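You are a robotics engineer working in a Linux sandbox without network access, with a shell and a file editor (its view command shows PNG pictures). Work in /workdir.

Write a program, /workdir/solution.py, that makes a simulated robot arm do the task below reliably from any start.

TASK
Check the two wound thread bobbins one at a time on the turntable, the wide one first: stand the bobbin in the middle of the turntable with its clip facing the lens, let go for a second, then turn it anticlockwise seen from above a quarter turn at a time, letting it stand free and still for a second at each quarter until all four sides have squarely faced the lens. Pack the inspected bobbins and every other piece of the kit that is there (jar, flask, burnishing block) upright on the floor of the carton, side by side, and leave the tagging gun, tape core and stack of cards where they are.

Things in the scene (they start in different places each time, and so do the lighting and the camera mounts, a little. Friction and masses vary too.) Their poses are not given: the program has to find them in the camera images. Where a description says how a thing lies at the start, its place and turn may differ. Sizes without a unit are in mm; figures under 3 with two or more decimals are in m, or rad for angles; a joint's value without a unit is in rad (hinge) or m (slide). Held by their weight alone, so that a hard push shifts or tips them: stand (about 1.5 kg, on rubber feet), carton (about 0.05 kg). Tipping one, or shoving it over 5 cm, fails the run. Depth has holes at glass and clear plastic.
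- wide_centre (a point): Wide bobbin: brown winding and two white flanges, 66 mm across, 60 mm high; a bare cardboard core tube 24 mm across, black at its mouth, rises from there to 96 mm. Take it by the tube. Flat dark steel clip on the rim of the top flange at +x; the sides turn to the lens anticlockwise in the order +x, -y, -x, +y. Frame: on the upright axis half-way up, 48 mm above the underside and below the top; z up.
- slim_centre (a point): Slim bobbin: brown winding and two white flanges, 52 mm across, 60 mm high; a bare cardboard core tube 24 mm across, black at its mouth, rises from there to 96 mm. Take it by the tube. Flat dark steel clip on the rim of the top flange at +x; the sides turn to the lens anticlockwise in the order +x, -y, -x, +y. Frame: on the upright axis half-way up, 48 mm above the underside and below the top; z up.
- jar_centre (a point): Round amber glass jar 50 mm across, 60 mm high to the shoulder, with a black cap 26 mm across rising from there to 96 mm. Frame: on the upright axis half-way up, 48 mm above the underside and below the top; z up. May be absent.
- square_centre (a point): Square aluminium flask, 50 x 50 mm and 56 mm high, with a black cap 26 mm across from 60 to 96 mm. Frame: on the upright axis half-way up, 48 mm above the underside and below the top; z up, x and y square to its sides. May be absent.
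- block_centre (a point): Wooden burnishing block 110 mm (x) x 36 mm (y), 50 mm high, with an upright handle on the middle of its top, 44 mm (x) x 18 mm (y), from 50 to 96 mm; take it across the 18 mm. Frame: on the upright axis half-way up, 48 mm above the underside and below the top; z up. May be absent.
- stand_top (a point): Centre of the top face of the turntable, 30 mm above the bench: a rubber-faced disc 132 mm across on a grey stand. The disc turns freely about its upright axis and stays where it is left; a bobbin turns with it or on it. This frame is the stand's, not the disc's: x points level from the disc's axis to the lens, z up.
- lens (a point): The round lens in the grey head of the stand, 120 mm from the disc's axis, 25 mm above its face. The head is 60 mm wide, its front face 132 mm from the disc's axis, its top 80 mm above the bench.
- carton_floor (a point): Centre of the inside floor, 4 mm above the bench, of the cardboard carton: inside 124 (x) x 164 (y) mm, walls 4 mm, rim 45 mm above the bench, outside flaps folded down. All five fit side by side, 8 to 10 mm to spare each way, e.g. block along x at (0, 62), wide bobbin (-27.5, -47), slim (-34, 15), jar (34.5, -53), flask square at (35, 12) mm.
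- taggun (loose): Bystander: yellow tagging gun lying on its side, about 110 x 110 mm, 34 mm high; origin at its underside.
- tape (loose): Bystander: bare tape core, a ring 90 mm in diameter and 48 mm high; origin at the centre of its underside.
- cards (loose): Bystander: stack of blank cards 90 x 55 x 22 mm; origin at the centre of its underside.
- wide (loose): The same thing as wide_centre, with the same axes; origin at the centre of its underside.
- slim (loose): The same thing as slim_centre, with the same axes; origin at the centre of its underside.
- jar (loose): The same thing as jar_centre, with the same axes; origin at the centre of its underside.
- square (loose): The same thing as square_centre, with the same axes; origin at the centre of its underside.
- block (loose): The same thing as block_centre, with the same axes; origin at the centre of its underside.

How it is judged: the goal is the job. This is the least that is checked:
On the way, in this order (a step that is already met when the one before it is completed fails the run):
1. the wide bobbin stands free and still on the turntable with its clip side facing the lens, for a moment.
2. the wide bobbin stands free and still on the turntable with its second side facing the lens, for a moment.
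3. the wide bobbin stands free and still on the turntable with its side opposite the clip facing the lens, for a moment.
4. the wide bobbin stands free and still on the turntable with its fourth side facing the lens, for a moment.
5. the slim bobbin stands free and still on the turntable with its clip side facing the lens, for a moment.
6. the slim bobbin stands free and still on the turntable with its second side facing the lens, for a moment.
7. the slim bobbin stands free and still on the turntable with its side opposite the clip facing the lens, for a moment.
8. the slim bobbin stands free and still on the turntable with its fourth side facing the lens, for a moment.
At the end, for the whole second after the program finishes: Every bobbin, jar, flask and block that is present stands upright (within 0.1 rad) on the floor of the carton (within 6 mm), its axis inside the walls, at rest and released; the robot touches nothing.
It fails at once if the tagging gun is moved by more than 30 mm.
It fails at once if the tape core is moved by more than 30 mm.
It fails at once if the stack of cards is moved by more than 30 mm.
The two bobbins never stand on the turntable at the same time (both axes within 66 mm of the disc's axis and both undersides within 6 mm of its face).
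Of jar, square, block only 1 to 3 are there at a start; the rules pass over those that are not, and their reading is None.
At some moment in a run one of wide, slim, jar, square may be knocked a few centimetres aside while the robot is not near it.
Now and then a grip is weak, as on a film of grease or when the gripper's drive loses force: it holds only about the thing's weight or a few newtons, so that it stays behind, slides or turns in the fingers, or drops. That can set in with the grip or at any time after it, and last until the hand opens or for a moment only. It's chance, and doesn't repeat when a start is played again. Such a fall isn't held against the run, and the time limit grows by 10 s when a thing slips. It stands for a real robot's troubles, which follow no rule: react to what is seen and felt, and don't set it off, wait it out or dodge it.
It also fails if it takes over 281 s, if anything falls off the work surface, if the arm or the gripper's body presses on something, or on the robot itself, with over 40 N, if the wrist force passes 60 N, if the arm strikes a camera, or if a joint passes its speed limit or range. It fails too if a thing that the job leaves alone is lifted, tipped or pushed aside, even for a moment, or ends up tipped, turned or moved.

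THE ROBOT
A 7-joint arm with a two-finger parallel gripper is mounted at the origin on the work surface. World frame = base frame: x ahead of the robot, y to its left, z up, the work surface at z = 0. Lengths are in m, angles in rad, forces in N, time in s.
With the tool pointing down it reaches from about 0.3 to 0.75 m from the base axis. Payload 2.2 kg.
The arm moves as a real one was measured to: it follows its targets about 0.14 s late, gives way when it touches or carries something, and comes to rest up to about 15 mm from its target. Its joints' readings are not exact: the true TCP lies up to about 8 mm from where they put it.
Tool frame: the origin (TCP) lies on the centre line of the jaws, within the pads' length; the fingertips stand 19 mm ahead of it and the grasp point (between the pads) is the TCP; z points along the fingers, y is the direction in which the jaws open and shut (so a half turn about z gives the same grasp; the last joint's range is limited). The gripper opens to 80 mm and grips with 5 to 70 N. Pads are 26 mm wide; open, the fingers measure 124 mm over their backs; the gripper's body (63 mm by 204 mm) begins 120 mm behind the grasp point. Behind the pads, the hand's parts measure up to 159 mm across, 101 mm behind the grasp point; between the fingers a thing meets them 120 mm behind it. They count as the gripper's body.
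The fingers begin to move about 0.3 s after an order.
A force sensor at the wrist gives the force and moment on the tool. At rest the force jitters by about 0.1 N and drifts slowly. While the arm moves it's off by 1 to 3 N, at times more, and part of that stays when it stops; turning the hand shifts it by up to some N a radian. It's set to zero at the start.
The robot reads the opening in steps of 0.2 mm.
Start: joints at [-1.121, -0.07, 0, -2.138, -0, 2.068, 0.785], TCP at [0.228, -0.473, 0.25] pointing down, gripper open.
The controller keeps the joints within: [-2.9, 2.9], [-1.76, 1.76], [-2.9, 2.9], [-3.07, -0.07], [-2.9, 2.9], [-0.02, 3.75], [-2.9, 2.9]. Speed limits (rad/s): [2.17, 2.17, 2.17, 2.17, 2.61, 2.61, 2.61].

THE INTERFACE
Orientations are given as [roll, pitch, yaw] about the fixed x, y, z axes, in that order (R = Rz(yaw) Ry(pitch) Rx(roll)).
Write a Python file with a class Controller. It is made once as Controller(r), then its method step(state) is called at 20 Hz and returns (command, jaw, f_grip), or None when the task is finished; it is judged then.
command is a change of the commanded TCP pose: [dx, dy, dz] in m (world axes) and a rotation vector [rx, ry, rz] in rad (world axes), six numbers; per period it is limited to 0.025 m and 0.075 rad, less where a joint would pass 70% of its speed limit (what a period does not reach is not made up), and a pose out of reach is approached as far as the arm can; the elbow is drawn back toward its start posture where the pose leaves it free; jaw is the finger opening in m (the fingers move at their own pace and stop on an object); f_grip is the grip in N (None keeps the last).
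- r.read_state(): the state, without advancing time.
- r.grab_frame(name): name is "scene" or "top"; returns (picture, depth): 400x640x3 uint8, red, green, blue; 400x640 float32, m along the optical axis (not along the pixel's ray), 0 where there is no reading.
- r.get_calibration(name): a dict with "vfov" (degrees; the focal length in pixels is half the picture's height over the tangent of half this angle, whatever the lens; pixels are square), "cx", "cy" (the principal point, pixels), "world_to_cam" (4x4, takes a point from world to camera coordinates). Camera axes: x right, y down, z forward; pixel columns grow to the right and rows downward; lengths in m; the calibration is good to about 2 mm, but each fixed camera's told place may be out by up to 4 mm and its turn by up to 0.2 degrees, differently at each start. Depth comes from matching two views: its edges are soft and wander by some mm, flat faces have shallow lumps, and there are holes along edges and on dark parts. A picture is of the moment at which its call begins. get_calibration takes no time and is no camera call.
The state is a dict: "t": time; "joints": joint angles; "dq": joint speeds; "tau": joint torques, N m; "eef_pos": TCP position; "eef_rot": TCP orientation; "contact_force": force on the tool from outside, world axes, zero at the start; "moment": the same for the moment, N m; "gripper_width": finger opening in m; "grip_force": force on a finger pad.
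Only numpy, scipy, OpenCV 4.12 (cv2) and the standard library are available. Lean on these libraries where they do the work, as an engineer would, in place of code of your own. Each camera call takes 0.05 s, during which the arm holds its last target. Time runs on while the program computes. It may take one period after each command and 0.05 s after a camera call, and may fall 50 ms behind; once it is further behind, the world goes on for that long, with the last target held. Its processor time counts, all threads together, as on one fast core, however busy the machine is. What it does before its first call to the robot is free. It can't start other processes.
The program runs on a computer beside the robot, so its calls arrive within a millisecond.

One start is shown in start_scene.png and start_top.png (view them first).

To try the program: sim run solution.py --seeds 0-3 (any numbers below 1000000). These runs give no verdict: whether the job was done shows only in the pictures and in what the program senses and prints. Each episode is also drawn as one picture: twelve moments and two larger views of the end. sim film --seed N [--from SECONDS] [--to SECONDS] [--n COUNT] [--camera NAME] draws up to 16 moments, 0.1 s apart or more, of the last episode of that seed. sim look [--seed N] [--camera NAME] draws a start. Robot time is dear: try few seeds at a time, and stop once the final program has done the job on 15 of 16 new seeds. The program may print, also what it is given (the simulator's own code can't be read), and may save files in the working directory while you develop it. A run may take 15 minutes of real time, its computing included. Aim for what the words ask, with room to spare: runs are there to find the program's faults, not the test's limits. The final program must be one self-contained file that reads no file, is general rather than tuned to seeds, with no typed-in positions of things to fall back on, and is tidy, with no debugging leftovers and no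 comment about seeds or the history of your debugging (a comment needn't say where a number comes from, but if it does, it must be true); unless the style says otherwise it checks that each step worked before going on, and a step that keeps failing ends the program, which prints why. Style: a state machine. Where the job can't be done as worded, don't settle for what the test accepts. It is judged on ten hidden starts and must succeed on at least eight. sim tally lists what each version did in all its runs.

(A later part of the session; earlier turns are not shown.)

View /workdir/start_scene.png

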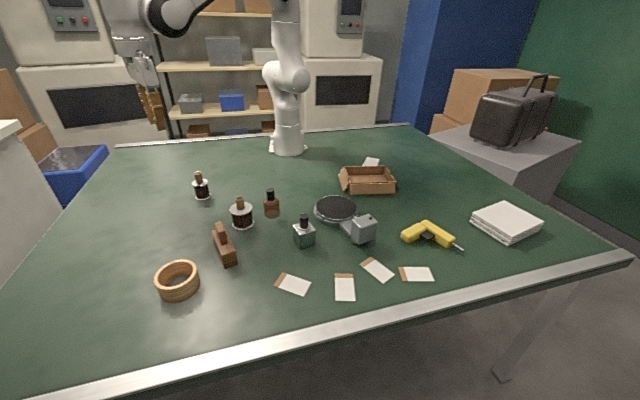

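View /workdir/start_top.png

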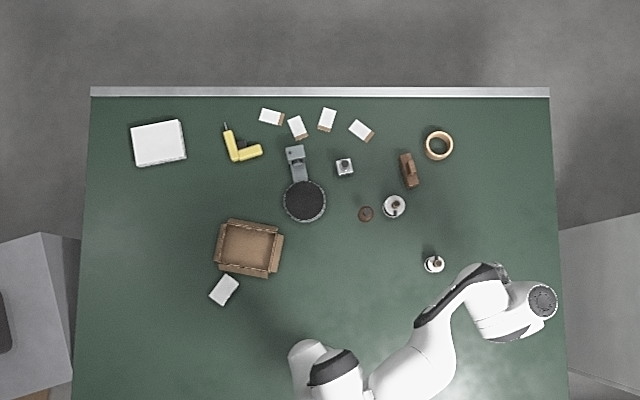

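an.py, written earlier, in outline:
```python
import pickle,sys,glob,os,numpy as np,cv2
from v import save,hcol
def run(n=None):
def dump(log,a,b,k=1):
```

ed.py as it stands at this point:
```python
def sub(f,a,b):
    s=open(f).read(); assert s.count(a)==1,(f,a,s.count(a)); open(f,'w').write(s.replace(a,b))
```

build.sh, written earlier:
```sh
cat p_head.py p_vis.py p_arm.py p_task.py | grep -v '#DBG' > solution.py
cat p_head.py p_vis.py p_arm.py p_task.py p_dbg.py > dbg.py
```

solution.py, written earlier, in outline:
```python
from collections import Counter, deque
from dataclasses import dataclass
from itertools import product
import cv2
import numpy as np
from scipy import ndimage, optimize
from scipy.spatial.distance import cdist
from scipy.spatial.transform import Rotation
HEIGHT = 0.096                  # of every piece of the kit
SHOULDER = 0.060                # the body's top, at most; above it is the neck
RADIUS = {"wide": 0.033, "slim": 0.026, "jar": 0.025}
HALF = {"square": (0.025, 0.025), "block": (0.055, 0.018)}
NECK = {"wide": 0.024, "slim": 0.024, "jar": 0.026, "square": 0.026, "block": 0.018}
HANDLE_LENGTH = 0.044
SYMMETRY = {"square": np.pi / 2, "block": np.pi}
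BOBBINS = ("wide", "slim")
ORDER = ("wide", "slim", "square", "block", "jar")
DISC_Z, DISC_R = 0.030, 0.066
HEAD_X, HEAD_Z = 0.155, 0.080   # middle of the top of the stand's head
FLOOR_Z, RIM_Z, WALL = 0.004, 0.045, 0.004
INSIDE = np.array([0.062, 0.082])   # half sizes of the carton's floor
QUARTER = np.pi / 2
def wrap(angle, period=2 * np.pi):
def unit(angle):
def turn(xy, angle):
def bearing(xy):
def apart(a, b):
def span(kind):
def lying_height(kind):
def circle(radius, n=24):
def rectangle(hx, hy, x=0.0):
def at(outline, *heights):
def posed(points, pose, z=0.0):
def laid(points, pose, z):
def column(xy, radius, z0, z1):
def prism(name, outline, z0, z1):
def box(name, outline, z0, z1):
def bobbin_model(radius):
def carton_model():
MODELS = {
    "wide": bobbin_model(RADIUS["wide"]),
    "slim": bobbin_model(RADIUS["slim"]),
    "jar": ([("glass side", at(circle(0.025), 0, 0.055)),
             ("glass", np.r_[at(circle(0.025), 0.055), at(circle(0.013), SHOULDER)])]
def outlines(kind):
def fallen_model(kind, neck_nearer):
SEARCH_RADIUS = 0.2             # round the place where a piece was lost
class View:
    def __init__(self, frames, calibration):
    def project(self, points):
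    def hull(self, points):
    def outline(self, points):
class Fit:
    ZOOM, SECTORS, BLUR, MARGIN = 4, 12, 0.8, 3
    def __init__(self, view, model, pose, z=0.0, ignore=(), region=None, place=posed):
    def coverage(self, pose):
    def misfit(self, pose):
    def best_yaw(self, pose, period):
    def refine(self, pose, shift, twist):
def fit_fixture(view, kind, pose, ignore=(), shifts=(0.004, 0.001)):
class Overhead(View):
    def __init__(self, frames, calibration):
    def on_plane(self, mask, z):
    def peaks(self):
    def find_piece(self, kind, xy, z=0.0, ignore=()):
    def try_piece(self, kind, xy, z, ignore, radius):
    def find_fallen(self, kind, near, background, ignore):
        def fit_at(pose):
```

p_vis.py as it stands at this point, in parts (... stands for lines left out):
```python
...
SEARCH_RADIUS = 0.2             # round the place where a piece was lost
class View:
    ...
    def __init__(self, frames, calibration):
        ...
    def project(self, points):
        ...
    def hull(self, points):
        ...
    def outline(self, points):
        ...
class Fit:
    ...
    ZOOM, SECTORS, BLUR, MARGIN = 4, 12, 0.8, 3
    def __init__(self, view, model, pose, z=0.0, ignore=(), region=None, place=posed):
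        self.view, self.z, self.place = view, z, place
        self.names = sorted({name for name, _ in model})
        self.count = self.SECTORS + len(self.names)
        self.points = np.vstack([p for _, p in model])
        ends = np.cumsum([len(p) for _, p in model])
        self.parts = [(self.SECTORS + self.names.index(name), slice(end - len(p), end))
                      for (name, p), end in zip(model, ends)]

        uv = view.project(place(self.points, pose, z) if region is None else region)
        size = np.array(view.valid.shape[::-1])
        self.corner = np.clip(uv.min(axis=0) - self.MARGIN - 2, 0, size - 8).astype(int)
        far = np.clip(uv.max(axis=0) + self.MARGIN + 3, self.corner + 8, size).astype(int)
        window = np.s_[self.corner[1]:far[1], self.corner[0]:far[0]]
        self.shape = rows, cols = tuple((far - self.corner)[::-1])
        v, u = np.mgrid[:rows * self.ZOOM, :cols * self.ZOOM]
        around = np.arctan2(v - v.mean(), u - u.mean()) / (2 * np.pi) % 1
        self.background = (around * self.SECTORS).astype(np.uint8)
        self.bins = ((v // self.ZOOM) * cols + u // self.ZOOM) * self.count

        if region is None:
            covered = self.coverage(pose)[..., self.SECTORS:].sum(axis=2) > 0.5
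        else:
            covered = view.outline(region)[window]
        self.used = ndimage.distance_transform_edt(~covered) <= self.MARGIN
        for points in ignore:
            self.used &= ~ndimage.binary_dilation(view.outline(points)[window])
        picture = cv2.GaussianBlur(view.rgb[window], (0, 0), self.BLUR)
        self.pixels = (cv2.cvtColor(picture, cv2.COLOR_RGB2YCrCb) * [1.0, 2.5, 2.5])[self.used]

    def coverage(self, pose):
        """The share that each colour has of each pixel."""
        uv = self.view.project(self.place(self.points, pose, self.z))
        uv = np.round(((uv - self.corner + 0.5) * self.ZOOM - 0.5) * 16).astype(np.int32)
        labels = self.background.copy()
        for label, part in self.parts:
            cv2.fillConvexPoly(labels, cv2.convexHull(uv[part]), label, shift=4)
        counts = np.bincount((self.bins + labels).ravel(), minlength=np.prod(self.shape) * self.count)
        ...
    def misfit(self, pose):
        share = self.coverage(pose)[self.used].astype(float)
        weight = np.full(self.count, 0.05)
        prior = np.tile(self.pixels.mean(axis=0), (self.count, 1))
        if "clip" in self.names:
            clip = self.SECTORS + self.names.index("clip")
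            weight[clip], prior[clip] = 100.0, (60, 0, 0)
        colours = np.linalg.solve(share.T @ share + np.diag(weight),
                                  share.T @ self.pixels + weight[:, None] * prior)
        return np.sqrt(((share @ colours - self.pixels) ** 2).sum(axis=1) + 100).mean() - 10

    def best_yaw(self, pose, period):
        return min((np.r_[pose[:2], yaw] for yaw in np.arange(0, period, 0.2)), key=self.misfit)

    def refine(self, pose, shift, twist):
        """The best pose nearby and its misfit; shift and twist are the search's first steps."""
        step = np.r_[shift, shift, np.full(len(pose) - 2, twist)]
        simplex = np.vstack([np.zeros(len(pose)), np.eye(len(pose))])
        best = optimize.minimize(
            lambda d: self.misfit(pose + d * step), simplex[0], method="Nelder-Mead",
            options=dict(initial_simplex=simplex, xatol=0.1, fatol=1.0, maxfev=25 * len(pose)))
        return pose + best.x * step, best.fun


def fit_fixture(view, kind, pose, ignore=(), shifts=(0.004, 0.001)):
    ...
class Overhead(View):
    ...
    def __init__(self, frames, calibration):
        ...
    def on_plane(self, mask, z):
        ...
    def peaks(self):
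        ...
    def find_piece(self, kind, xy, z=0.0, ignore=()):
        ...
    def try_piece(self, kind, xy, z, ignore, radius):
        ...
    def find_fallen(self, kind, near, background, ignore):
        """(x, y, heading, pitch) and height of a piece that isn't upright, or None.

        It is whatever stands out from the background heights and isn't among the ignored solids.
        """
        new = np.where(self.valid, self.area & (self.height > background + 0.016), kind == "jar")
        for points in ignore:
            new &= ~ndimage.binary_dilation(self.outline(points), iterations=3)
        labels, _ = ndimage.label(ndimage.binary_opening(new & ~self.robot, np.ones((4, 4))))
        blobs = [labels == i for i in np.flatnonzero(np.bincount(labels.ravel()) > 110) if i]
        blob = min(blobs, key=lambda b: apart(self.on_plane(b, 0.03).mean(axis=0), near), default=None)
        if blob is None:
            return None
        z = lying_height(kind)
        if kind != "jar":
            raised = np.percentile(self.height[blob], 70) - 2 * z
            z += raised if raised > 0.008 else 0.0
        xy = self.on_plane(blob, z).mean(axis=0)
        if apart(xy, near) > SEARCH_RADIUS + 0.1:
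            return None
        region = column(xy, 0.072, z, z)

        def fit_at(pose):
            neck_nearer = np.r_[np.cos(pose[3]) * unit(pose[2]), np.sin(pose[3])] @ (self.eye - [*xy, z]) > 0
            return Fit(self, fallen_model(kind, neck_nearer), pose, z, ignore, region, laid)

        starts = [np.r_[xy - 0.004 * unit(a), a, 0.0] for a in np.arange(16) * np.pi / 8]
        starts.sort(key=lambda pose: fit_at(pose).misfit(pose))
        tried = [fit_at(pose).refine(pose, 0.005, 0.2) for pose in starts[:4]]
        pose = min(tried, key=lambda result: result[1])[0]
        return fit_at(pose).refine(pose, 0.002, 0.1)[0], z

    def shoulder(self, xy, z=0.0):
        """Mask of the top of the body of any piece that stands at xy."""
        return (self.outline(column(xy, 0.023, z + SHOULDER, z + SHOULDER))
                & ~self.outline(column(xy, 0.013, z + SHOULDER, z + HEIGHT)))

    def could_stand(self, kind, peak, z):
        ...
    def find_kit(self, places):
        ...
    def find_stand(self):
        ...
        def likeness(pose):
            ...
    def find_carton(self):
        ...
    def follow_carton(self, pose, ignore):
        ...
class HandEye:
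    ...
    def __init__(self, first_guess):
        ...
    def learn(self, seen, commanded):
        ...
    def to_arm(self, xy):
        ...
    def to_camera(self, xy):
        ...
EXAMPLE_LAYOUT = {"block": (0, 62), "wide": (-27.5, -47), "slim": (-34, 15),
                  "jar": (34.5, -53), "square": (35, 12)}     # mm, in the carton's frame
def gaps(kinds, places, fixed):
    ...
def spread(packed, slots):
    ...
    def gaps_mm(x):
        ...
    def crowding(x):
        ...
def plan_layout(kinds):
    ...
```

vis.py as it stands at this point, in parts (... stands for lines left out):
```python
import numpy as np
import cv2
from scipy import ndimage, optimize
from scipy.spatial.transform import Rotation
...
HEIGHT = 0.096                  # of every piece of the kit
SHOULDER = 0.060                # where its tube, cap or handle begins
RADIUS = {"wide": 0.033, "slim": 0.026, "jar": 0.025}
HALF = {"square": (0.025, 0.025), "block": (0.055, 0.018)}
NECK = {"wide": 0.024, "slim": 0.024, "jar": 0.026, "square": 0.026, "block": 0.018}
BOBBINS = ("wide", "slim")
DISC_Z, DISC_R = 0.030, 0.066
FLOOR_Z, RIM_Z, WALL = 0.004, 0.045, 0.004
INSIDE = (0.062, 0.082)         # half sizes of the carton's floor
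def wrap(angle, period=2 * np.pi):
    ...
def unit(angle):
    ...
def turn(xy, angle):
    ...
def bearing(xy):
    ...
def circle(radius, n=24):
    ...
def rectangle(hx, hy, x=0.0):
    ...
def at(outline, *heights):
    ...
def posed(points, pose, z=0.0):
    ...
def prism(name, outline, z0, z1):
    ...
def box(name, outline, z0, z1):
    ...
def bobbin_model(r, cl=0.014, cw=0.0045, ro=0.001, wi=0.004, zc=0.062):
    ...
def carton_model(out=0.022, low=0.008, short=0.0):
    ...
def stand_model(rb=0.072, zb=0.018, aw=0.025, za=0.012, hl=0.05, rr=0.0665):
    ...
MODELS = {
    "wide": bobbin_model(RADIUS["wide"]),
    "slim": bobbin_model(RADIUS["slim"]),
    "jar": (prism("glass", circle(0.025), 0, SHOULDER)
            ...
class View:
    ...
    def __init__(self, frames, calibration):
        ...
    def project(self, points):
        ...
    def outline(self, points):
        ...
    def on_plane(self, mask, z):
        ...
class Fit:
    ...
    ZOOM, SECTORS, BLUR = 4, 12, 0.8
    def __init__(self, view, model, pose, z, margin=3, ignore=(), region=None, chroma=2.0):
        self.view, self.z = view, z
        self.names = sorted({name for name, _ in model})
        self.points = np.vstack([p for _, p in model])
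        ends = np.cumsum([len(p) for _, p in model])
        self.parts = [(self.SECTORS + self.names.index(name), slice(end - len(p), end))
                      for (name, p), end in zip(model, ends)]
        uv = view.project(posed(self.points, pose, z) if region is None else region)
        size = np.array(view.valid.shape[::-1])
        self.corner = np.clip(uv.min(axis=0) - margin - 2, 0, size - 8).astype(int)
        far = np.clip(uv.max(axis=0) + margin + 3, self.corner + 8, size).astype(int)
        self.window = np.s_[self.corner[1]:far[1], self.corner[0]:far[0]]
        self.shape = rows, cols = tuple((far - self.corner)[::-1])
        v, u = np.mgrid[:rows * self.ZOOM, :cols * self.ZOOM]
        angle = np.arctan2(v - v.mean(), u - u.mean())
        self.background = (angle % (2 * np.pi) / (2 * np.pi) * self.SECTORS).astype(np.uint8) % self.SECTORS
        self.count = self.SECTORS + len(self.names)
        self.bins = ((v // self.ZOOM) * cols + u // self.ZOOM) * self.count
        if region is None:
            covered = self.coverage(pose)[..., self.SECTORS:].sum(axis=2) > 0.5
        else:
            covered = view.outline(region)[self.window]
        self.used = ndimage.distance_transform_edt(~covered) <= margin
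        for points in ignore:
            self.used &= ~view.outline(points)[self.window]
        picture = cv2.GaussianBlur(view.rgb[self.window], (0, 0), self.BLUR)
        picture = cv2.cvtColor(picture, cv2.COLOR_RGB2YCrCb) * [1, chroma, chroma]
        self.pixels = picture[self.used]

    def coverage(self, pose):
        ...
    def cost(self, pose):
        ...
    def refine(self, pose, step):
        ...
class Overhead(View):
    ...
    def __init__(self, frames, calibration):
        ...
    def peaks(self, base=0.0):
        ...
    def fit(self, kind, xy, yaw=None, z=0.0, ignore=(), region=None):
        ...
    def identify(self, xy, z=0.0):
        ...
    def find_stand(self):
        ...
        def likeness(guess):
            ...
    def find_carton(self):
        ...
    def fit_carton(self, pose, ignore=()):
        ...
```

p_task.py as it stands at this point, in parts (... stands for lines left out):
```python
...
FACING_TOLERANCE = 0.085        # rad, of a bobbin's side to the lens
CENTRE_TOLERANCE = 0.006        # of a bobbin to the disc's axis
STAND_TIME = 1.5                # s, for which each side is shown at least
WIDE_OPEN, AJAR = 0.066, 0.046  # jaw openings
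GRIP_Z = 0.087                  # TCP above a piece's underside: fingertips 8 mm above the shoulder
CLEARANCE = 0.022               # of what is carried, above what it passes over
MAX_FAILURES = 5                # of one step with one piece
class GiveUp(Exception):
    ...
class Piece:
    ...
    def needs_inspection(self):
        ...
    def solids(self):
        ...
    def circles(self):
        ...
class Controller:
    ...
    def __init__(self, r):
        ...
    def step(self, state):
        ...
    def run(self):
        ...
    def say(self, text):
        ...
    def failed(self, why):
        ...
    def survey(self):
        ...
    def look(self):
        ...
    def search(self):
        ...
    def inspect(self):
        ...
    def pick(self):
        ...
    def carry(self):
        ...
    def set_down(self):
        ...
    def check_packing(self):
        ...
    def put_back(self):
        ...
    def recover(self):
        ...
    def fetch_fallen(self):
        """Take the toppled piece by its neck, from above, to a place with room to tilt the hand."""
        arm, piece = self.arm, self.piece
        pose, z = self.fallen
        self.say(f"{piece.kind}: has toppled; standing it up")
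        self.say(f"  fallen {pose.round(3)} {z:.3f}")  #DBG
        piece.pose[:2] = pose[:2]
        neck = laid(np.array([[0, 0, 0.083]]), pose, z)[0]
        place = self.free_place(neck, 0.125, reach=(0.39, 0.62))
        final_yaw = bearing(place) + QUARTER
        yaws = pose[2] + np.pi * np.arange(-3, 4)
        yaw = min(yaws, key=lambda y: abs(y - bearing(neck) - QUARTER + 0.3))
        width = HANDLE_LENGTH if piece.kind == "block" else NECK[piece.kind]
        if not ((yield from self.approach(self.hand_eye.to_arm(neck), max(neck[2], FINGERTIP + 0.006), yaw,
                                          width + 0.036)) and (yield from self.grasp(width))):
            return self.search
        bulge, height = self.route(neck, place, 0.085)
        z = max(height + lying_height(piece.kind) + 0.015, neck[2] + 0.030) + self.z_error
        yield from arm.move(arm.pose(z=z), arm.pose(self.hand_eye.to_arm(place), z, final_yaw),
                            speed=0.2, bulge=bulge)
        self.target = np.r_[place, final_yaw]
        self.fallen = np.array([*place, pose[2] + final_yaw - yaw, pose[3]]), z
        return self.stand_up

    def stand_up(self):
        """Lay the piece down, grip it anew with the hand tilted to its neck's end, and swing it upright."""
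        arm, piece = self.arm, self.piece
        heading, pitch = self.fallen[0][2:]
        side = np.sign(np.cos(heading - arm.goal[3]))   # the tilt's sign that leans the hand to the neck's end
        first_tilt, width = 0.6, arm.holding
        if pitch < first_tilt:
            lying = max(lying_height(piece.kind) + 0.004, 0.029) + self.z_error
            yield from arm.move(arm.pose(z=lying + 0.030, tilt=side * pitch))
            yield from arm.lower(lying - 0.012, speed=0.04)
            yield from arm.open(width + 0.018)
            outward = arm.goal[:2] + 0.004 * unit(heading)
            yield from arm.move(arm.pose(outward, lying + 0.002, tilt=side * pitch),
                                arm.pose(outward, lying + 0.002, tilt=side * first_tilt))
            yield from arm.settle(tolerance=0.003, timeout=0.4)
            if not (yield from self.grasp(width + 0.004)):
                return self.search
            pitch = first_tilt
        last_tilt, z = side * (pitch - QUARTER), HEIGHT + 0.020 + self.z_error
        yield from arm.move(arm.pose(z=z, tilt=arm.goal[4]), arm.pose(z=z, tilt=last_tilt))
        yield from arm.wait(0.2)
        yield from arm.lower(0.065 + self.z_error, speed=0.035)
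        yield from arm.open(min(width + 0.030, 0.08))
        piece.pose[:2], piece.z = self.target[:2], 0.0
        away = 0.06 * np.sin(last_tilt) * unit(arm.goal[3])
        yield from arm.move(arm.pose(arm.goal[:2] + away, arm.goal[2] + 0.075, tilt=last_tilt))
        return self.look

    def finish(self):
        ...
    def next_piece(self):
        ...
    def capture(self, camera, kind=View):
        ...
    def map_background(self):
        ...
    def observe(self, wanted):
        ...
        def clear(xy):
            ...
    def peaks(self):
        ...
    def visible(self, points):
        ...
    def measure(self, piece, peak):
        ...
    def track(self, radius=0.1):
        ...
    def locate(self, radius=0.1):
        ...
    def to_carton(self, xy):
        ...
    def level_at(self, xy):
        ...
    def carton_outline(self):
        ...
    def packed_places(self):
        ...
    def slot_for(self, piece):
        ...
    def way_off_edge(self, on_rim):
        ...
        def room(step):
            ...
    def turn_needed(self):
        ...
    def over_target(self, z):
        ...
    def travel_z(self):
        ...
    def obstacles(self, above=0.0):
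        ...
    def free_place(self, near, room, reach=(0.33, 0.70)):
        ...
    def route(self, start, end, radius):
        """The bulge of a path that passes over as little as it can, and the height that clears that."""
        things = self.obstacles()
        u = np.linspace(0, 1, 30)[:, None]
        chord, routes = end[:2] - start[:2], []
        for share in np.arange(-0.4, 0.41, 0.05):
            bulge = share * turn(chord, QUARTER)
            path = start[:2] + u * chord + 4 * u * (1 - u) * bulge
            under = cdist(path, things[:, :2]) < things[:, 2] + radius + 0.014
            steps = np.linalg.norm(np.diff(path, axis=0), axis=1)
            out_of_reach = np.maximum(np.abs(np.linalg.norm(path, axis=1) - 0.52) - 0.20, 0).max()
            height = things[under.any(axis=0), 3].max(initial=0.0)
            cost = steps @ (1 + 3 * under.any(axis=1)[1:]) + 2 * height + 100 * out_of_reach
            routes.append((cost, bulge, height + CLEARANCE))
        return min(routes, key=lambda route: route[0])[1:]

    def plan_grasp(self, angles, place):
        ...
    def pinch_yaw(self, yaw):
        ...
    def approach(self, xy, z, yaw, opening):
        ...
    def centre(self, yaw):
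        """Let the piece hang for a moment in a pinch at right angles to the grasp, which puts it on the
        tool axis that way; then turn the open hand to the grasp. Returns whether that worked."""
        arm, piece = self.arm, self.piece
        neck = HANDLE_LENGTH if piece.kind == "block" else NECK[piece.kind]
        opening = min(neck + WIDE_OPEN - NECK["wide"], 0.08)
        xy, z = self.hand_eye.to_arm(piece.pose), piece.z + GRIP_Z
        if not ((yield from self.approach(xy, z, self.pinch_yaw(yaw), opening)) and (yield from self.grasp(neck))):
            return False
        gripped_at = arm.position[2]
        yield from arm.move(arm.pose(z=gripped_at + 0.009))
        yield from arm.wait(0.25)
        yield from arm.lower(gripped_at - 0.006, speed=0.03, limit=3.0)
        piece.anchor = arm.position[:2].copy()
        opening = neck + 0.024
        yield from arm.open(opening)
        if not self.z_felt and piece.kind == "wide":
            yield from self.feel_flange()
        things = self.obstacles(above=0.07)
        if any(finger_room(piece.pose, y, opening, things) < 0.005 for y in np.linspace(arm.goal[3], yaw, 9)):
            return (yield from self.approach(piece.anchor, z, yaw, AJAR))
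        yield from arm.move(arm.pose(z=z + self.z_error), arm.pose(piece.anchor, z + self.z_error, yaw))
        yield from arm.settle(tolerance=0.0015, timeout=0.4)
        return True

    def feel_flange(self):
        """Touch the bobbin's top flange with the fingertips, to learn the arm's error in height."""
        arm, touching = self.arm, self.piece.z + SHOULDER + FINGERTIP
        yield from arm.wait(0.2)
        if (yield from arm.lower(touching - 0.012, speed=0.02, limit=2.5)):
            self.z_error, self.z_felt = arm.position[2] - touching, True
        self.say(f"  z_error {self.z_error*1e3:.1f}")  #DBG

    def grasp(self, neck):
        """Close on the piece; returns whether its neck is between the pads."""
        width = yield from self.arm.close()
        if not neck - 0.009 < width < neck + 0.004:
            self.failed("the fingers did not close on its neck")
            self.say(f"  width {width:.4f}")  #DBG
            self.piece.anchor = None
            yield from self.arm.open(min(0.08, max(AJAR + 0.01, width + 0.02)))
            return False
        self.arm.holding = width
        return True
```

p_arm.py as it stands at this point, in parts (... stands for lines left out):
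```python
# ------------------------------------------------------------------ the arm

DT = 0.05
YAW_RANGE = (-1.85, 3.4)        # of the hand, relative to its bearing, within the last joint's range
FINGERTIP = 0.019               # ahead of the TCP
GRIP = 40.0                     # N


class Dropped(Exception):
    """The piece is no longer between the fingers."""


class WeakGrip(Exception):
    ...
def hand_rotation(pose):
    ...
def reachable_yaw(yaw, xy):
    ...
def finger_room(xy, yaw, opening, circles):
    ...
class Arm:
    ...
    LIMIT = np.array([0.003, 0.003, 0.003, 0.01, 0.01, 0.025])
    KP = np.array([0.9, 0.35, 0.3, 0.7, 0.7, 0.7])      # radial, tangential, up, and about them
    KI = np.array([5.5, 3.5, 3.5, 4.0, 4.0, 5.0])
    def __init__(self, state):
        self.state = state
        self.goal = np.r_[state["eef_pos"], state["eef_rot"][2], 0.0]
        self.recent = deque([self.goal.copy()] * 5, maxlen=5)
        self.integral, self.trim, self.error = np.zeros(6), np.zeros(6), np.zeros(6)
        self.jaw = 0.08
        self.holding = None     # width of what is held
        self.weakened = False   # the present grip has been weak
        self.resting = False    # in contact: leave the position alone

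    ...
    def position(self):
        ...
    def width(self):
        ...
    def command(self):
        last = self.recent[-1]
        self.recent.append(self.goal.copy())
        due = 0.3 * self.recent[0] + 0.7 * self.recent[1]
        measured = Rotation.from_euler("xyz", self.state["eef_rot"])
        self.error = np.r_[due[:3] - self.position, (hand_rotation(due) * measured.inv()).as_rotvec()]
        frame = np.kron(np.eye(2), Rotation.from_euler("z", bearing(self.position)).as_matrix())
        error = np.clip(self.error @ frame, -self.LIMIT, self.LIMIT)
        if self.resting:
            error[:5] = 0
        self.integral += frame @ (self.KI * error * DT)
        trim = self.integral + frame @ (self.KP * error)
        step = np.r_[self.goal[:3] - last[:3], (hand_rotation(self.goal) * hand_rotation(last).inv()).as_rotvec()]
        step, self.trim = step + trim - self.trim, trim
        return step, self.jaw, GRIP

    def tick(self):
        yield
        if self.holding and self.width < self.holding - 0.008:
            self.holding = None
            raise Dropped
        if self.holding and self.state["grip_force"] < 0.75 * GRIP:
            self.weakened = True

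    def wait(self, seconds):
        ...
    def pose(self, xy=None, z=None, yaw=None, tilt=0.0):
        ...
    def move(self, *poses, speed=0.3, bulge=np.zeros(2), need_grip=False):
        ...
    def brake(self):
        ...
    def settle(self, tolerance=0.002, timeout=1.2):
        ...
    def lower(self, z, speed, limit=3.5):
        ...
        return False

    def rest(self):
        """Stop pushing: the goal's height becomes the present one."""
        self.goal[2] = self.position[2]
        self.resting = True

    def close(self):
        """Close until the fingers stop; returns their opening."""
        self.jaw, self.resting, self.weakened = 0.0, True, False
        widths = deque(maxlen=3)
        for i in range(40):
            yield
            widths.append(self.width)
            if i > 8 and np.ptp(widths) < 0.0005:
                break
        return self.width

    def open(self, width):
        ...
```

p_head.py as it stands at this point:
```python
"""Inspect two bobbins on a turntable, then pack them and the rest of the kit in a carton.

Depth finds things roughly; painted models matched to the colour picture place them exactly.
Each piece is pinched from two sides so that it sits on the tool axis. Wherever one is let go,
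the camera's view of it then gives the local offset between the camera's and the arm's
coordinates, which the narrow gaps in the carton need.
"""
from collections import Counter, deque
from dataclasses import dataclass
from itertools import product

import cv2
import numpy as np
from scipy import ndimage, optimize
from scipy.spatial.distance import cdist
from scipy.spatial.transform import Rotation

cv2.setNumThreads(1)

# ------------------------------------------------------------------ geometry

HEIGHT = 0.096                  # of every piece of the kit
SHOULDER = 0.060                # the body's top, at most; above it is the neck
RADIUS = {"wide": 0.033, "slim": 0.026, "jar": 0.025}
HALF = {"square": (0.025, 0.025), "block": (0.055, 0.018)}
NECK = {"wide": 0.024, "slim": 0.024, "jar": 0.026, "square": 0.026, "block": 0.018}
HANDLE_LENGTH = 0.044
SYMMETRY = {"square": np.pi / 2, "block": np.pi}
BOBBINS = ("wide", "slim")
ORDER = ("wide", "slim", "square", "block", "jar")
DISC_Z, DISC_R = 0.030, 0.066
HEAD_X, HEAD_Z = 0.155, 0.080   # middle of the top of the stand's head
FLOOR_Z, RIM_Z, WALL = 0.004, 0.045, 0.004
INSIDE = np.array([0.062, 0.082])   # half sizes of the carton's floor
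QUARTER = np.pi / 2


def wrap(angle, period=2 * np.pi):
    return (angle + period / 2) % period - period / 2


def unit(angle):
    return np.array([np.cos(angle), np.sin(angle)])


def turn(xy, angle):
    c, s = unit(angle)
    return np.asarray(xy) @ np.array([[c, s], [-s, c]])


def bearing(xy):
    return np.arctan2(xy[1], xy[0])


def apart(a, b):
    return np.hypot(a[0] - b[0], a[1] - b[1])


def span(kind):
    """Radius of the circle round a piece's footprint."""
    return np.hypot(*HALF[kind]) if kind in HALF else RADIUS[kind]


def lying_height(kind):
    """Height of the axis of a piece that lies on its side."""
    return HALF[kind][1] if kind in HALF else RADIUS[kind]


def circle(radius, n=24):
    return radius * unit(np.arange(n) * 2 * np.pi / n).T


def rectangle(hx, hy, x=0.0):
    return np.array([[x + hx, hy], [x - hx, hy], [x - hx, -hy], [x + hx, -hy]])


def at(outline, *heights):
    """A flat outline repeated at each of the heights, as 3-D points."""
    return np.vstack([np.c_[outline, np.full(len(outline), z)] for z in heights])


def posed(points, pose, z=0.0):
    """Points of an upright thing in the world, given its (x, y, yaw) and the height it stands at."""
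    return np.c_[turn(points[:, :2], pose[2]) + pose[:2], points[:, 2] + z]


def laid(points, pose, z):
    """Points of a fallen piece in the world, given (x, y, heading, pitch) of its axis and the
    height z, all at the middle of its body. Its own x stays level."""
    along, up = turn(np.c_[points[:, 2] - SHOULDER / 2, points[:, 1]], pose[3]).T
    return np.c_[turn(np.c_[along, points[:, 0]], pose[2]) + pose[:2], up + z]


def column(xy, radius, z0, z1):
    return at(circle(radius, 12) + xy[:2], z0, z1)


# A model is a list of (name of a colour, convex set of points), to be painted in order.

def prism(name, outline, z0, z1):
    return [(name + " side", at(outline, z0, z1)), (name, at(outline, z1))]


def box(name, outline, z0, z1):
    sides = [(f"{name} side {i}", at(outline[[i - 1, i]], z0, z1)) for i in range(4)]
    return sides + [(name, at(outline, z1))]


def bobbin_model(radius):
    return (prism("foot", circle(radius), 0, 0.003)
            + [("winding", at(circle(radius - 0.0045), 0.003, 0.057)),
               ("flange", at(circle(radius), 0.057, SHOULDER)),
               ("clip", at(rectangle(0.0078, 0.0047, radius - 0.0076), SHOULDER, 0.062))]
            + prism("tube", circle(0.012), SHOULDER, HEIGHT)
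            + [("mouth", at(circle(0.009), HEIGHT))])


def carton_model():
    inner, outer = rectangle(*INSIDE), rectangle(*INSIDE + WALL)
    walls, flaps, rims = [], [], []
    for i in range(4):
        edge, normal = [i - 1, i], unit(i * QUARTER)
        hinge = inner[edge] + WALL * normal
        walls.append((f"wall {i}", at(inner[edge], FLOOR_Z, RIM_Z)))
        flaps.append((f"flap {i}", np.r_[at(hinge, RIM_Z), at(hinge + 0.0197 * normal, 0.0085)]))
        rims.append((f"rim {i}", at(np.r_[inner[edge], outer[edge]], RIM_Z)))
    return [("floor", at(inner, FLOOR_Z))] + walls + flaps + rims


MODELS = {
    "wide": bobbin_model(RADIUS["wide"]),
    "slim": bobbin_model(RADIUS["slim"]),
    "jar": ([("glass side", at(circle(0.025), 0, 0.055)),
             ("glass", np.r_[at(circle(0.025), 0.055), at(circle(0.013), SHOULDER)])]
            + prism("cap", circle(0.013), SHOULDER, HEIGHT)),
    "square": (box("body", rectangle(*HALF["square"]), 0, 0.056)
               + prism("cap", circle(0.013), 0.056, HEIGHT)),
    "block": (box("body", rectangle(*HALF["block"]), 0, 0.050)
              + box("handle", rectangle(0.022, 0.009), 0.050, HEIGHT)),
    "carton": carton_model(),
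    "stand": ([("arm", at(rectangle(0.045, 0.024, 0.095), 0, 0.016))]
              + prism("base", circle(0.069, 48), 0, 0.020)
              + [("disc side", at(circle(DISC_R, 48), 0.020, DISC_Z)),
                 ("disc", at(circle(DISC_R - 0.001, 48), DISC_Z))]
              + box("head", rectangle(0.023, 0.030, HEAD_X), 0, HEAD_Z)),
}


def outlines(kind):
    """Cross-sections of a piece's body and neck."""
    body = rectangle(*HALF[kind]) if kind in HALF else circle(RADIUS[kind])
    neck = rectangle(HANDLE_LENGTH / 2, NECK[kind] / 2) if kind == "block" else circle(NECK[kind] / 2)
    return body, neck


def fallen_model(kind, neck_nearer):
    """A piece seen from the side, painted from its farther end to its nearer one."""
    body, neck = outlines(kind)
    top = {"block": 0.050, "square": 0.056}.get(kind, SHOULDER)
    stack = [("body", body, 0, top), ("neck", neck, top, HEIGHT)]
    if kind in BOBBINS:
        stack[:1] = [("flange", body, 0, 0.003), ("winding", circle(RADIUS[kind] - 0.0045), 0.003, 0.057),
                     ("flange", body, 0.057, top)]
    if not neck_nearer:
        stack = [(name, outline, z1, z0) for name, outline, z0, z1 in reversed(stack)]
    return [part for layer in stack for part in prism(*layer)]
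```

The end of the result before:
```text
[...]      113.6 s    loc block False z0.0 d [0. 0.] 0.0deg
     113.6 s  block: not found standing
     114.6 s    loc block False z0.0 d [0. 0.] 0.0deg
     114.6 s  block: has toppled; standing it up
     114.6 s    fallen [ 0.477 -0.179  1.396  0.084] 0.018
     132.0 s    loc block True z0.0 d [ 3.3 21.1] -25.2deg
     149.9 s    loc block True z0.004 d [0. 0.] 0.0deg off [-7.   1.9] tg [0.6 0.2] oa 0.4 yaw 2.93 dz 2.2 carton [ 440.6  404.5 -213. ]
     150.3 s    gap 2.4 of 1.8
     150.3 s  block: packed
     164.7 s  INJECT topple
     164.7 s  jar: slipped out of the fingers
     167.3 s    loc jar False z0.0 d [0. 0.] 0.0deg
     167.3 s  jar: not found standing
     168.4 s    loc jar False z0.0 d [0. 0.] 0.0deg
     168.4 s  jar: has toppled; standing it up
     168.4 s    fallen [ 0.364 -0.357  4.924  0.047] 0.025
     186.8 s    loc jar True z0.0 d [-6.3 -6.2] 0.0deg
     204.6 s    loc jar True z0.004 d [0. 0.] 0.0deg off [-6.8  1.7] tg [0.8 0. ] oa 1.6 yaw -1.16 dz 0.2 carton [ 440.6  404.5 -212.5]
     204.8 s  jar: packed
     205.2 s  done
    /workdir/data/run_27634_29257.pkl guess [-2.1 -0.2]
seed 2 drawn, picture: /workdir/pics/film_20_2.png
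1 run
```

```bash
cd /workdir; sim film --seed 8 --from 13.4 --to 14.9 --n 12; cp pics/part_8_0.png o3.png 2>/dev/null; ls -t pics | head -3; python3 -c "
from an import *
import solution as S
ims=[]
for n,ts in (('27350',(16,84,91.5,112)),('27634',(66.5,83,114,168))):
  log,fr,ev=run(n); row=[];row2=[];row3=[]
  for t in ts:
    f=min((f for f in fr if f[1]=='top'),key=lambda f:abs(f[0]-t)); e=min((e for e in ev if isinstance(e[1],tuple)),key=lambda e:abs(e[0]-t))[1]
    p=[q for q in e[5] if q[0]==e[2]][0][1]; V=S.Overhead([f[2:4]],f[4]); c=V.project(np.r_[p[:2],.04][None])[0].astype(int)-50
    up=lambda x:cv2.resize(x[c[1]:c[1]+100,c[0]:c[0]+100],(400,400),interpolation=cv2.INTER_CUBIC)
    row.append(up(f[2])); row2.append(up(hcol(V.height,V.area)))
  ims+=[np.hstack(row),np.hstack(row2)]
save('o2.png',np.vstack(ims))
"
```

View /workdir/o2.png

View /workdir/o3.png

```text
picture: /workdir/pics/part_1_8.png
part_1_8.png
film_20_2.png
film_19_8.png
```

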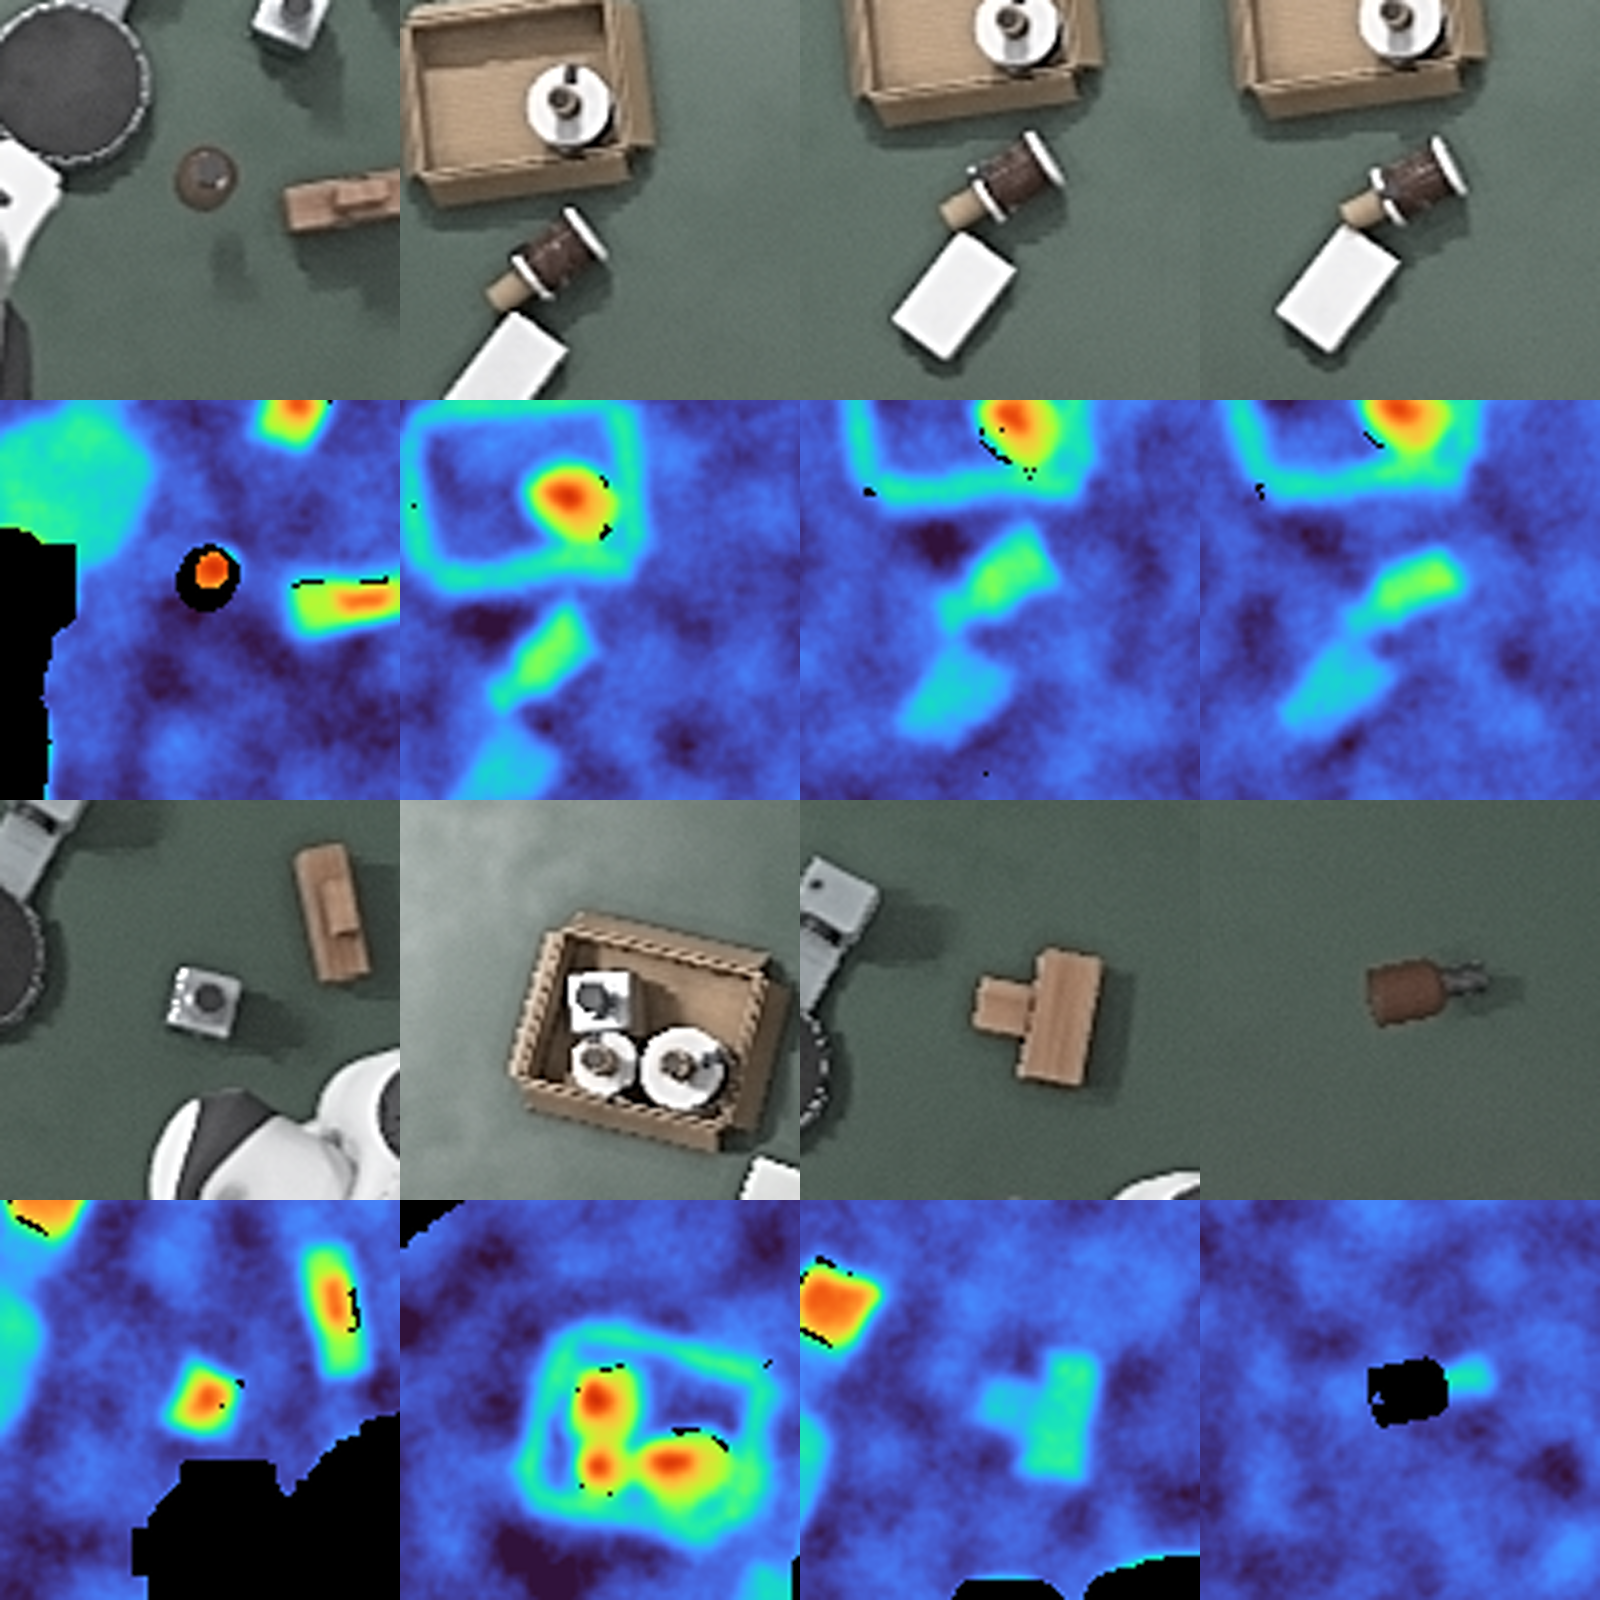

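```text
The path /workdir/o3.png does not exist. Please provide a valid path.
```

View /workdir/pics/part_1_8.png

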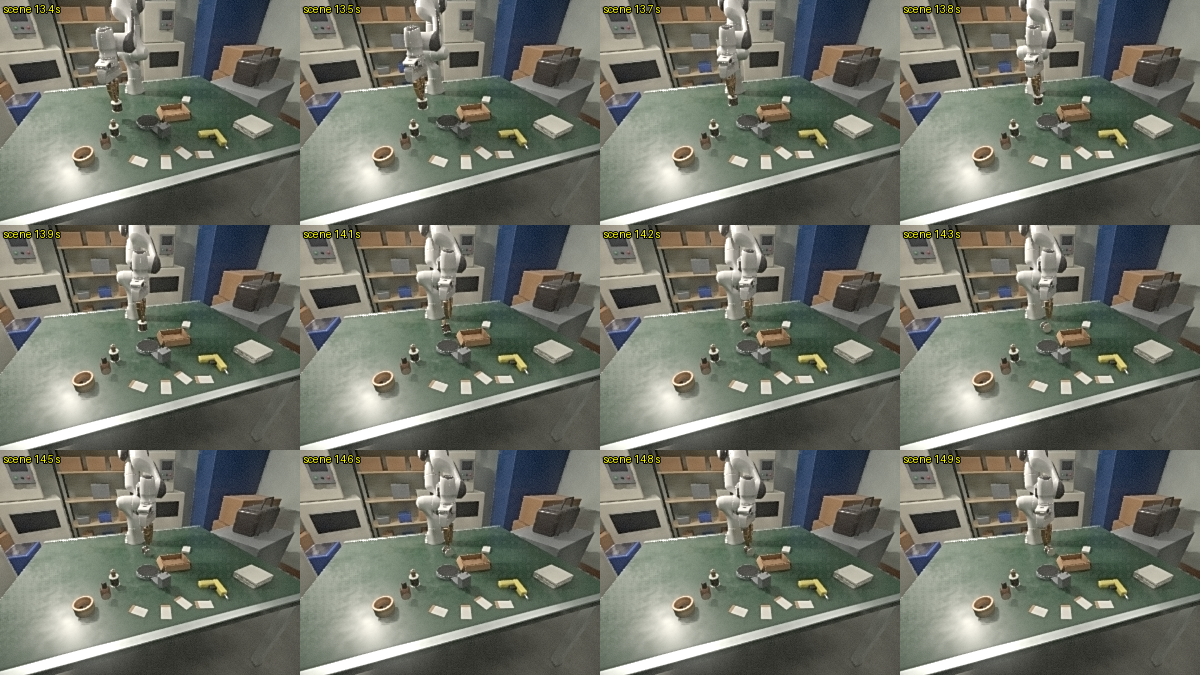

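```bash
cd /workdir; python3 - <<'E'
from ed import sub
s=open('p_vis.py').read()
a=s.index('        z = lying_height(kind)\n'); b=s.index('    def shoulder(')
s=s[:a]+'''        z = lying_height(kind)
        top = np.percentile(self.height[blob], 95)
        flat = top < 2 * z + 0.008
        if not flat:
            z = max(z, top - z - 0.008)
        xy = self.on_plane(blob, z).mean(axis=0)
        if apart(xy, near) > SEARCH_RADIUS + 0.1:
            return None

        def fit_at(pose):
            neck_nearer = np.r_[np.cos(pose[3]) * unit(pose[2]), np.sin(pose[3])] @ (self.eye - [*xy, z]) > 0
            fit = Fit(self, fallen_model(kind, neck_nearer), pose, z, ignore, column(xy, 0.072, z, z), laid)
            fit.expect(blob, unless=background > 0.014)
            return fit

        twist = (0.15, 0.0 if flat else 0.15)
        starts = [np.r_[xy - 0.004 * unit(heading), heading, pitch] for heading in np.arange(16) * np.pi / 8
                  for pitch in ((0.0,) if flat else (-0.2, 0.3, 0.8))]
        starts.sort(key=lambda pose: fit_at(pose).misfit(pose))
        pose = min((fit_at(pose).refine(pose, 0.005, *twist) for pose in starts[:3]), key=lambda fit: fit[1])[0]
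        return fit_at(pose).refine(pose, 0.002, *twist)[0], z

'''+s[b:]
open('p_vis.py','w').write(s)
sub('p_vis.py','''    def refine(self, pose, shift, twist):
        """The best pose nearby and its misfit; shift and twist are the search's first steps."""
        step = np.r_[shift, shift, np.full(len(pose) - 2, twist)]''','''    def refine(self, pose, shift, *twist):
        """The best pose nearby and its misfit; shift and twist are the search's first steps."""
        step = np.r_[shift, shift, twist]''')
sub('p_vis.py','''        window = np.s_[self.corner[1]''','''        window = self.window = np.s_[self.corner[1]''')
sub('p_vis.py','''        self.pixels = (cv2.cvtColor(picture, cv2.COLOR_RGB2YCrCb) * [1.0, 2.5, 2.5])[self.used]
''','''        self.pixels = (cv2.cvtColor(picture, cv2.COLOR_RGB2YCrCb) * [1.0, 2.5, 2.5])[self.used]
        self.silhouette = None

    def expect(self, silhouette, unless):
        """Have the model fill a rough silhouette, and leave out the pixels of other things round it."""
        keep = (silhouette | ~unless)[self.window]
        self.pixels = self.pixels[keep[self.used]]
        self.used &= keep
        self.silhouette = silhouette[self.window][self.used]
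''')
sub('p_vis.py','''        return np.sqrt(((share @ colours - self.pixels) ** 2).sum(axis=1) + 100).mean() - 10
''','''        misfit = np.sqrt(((share @ colours - self.pixels) ** 2).sum(axis=1) + 100).mean() - 10
        if self.silhouette is not None:
            misfit += 25 * np.abs(share[:, self.SECTORS:].sum(axis=1) - self.silhouette).mean()
        return misfit
''')
sub('p_task.py','''            out_of_reach = np.maximum(np.abs(np.linalg.norm(path, axis=1) - 0.52) - 0.20, 0).max()
''','''            reach = np.linalg.norm(path, axis=1)
            out_of_reach = max(min(0.39, reach[0], reach[-1]) - reach.min(), reach.max() - 0.72, 0)
''')
sub('p_task.py','''        place = self.free_place(neck''','''        if not 0.235 < np.hypot(*neck[:2]) < 0.78:
            raise GiveUp(f"the {piece.kind} has rolled out of reach")
        place = self.free_place(neck''')
sub('p_arm.py','GRIP = 40.0                     # N','GRIP, FIRM_GRIP = 40.0, 70.0    # N')
sub('p_arm.py','        self.jaw = 0.08\n','        self.jaw, self.grip = 0.08, GRIP\n')
sub('p_arm.py','return step, self.jaw, GRIP','return step, self.jaw, self.grip')
sub('p_arm.py','< 0.75 * GRIP','< 0.75 * self.grip')
sub('p_arm.py','''    def close(self):''','''    def close(self, force):''')
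sub('p_arm.py','self.jaw, self.resting, self.weakened = 0.0, True, False','self.jaw, self.grip, self.resting, self.weakened = 0.0, force, True, False')
sub('p_task.py','def grasp(self, neck):','def grasp(self, neck, force=GRIP):')
sub('p_task.py','self.arm.close()','self.arm.close(force)')
sub('p_task.py','neck - 0.009 < width','neck - 0.012 < width')
sub('p_task.py','''        if not ((yield from self.approach(self.hand_eye.to_arm(neck), max(neck[2], FINGERTIP + 0.006), yaw,
                                          width + 0.036)) and (yield from self.grasp(width))):
''','''        xy, z = self.hand_eye.to_arm(neck), max(neck[2], FINGERTIP + 0.006)
        if not ((yield from self.approach(xy, z, yaw, width + 0.036)) and (yield from self.grasp(width, FIRM_GRIP))):
''')
sub('p_task.py','first_tilt, width = 0.6, arm.holding','first_tilt, width = 0.6, lying_neck(piece.kind)')
sub('p_task.py','''width = HANDLE_LENGTH if piece.kind == "block" else NECK[piece.kind]
        xy''','''width = lying_neck(piece.kind)
        xy''')
sub('p_task.py','arm.open(width + 0.018)','arm.open(width + 0.014)')
sub('p_task.py','self.grasp(width + 0.004)','self.grasp(width, FIRM_GRIP)')
sub('p_task.py','arm.open(min(width + 0.030, 0.08))','arm.open(width + 0.028)')
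sub('p_task.py','''neck = HANDLE_LENGTH if piece.kind == "block" else NECK[piece.kind]
        opening''','''neck = lying_neck(piece.kind)
        opening''')
sub('p_head.py','''def circle(''','''def neck_length(kind):
    """Size of a piece's neck at right angles to the usual grasp; it lies level when the piece has toppled."""
    return HANDLE_LENGTH if kind == "block" else NECK[kind]


def circle(''')
sub('p_head.py','rectangle(HANDLE_LENGTH / 2, NECK[kind] / 2)','rectangle(HANDLE_LENGTH / 2, NECK[kind] / 2)')
E
sed -i 's/lying_neck/neck_length/g' p_task.py; sh build.sh; cat > t6.py <<'E'
from an import *
from solution import *
import time
tiles=[]
for n in sys.argv[1:]:
    log,fr,ev=run(n)
    class R:
        k=0
        def grab_frame(s,n): f=[f for f in fr if f[1]==n][s.k]; return f[2],f[3]
        def get_calibration(s,n): return [f for f in fr if f[1]==n][0][4]
    r=R(); c=Controller(r)
    while not c.hand_eye: c.step(log[0][0])
    for i,(t,e) in enumerate(ev):
        if isinstance(e,str) and 'toppled' in e:
            e=[x for _,x in ev[:i] if isinstance(x,tuple)][-1]; f=fr[e[1]]; V=Overhead([f[2:4]],f[4]); t0=time.process_time()
            near=[q[1] for q in e[5] if q[0]==e[2]][0]
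            out=V.find_fallen(e[2],near,c.background,[s for k,p,z,_ in e[5] if k!=e[2] for s in Piece(k,p,z).solids]); print(n,round(t),e[2],out and (out[0].round(3),round(out[1],3)),round(time.process_time()-t0,2))
            if not out: continue
            cc=V.project(np.r_[out[0][:2],.03][None])[0].astype(int)-33; im=cv2.resize(f[2][cc[1]:cc[1]+66,cc[0]:cc[0]+66],None,fx=4,fy=4,interpolation=cv2.INTER_CUBIC)
            for _,P in fallen_model(e[2],True): cv2.polylines(im,[((V.hull(laid(P,*out))-cc+.5)*4).astype(np.int32)],True,(255,0,0))
            tiles.append(im)
tiles+=[tiles[0]*0]*(-len(tiles)%5); save('o2.png',np.vstack([np.hstack(tiles[i:i+5]) for i in range(0,len(tiles),5)]))
E
OMP_NUM_THREADS=1 python3 t6.py 27350 27634 26912 | grep -v found
```

View /workdir/o2.png

```text
27350 16 wide (array([0.213, 0.1  , 0.691, 0.   ]), 0.033) 1.17
27350 25 wide (array([0.238, 0.173, 3.448, 0.   ]), 0.033) 1.11
27350 84 slim (array([0.379, 0.304, 2.26 , 0.   ]), 0.026) 1.16
27350 92 slim (array([0.377, 0.296, 2.157, 0.   ]), 0.026) 1.02
27350 99 slim (array([0.371, 0.286, 2.091, 0.   ]), 0.026) 1.14
27350 107 slim (array([0.365, 0.279, 2.084, 0.   ]), 0.026) 1.09
27634 115 block (array([ 0.477, -0.181,  1.397,  0.   ]), 0.018) 0.87
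27634 168 jar (array([ 0.365, -0.359,  4.946,  0.   ]), 0.025) 1.05
26912 26 wide (array([0.56 , 0.182, 1.391, 0.   ]), 0.033) 1.08
```

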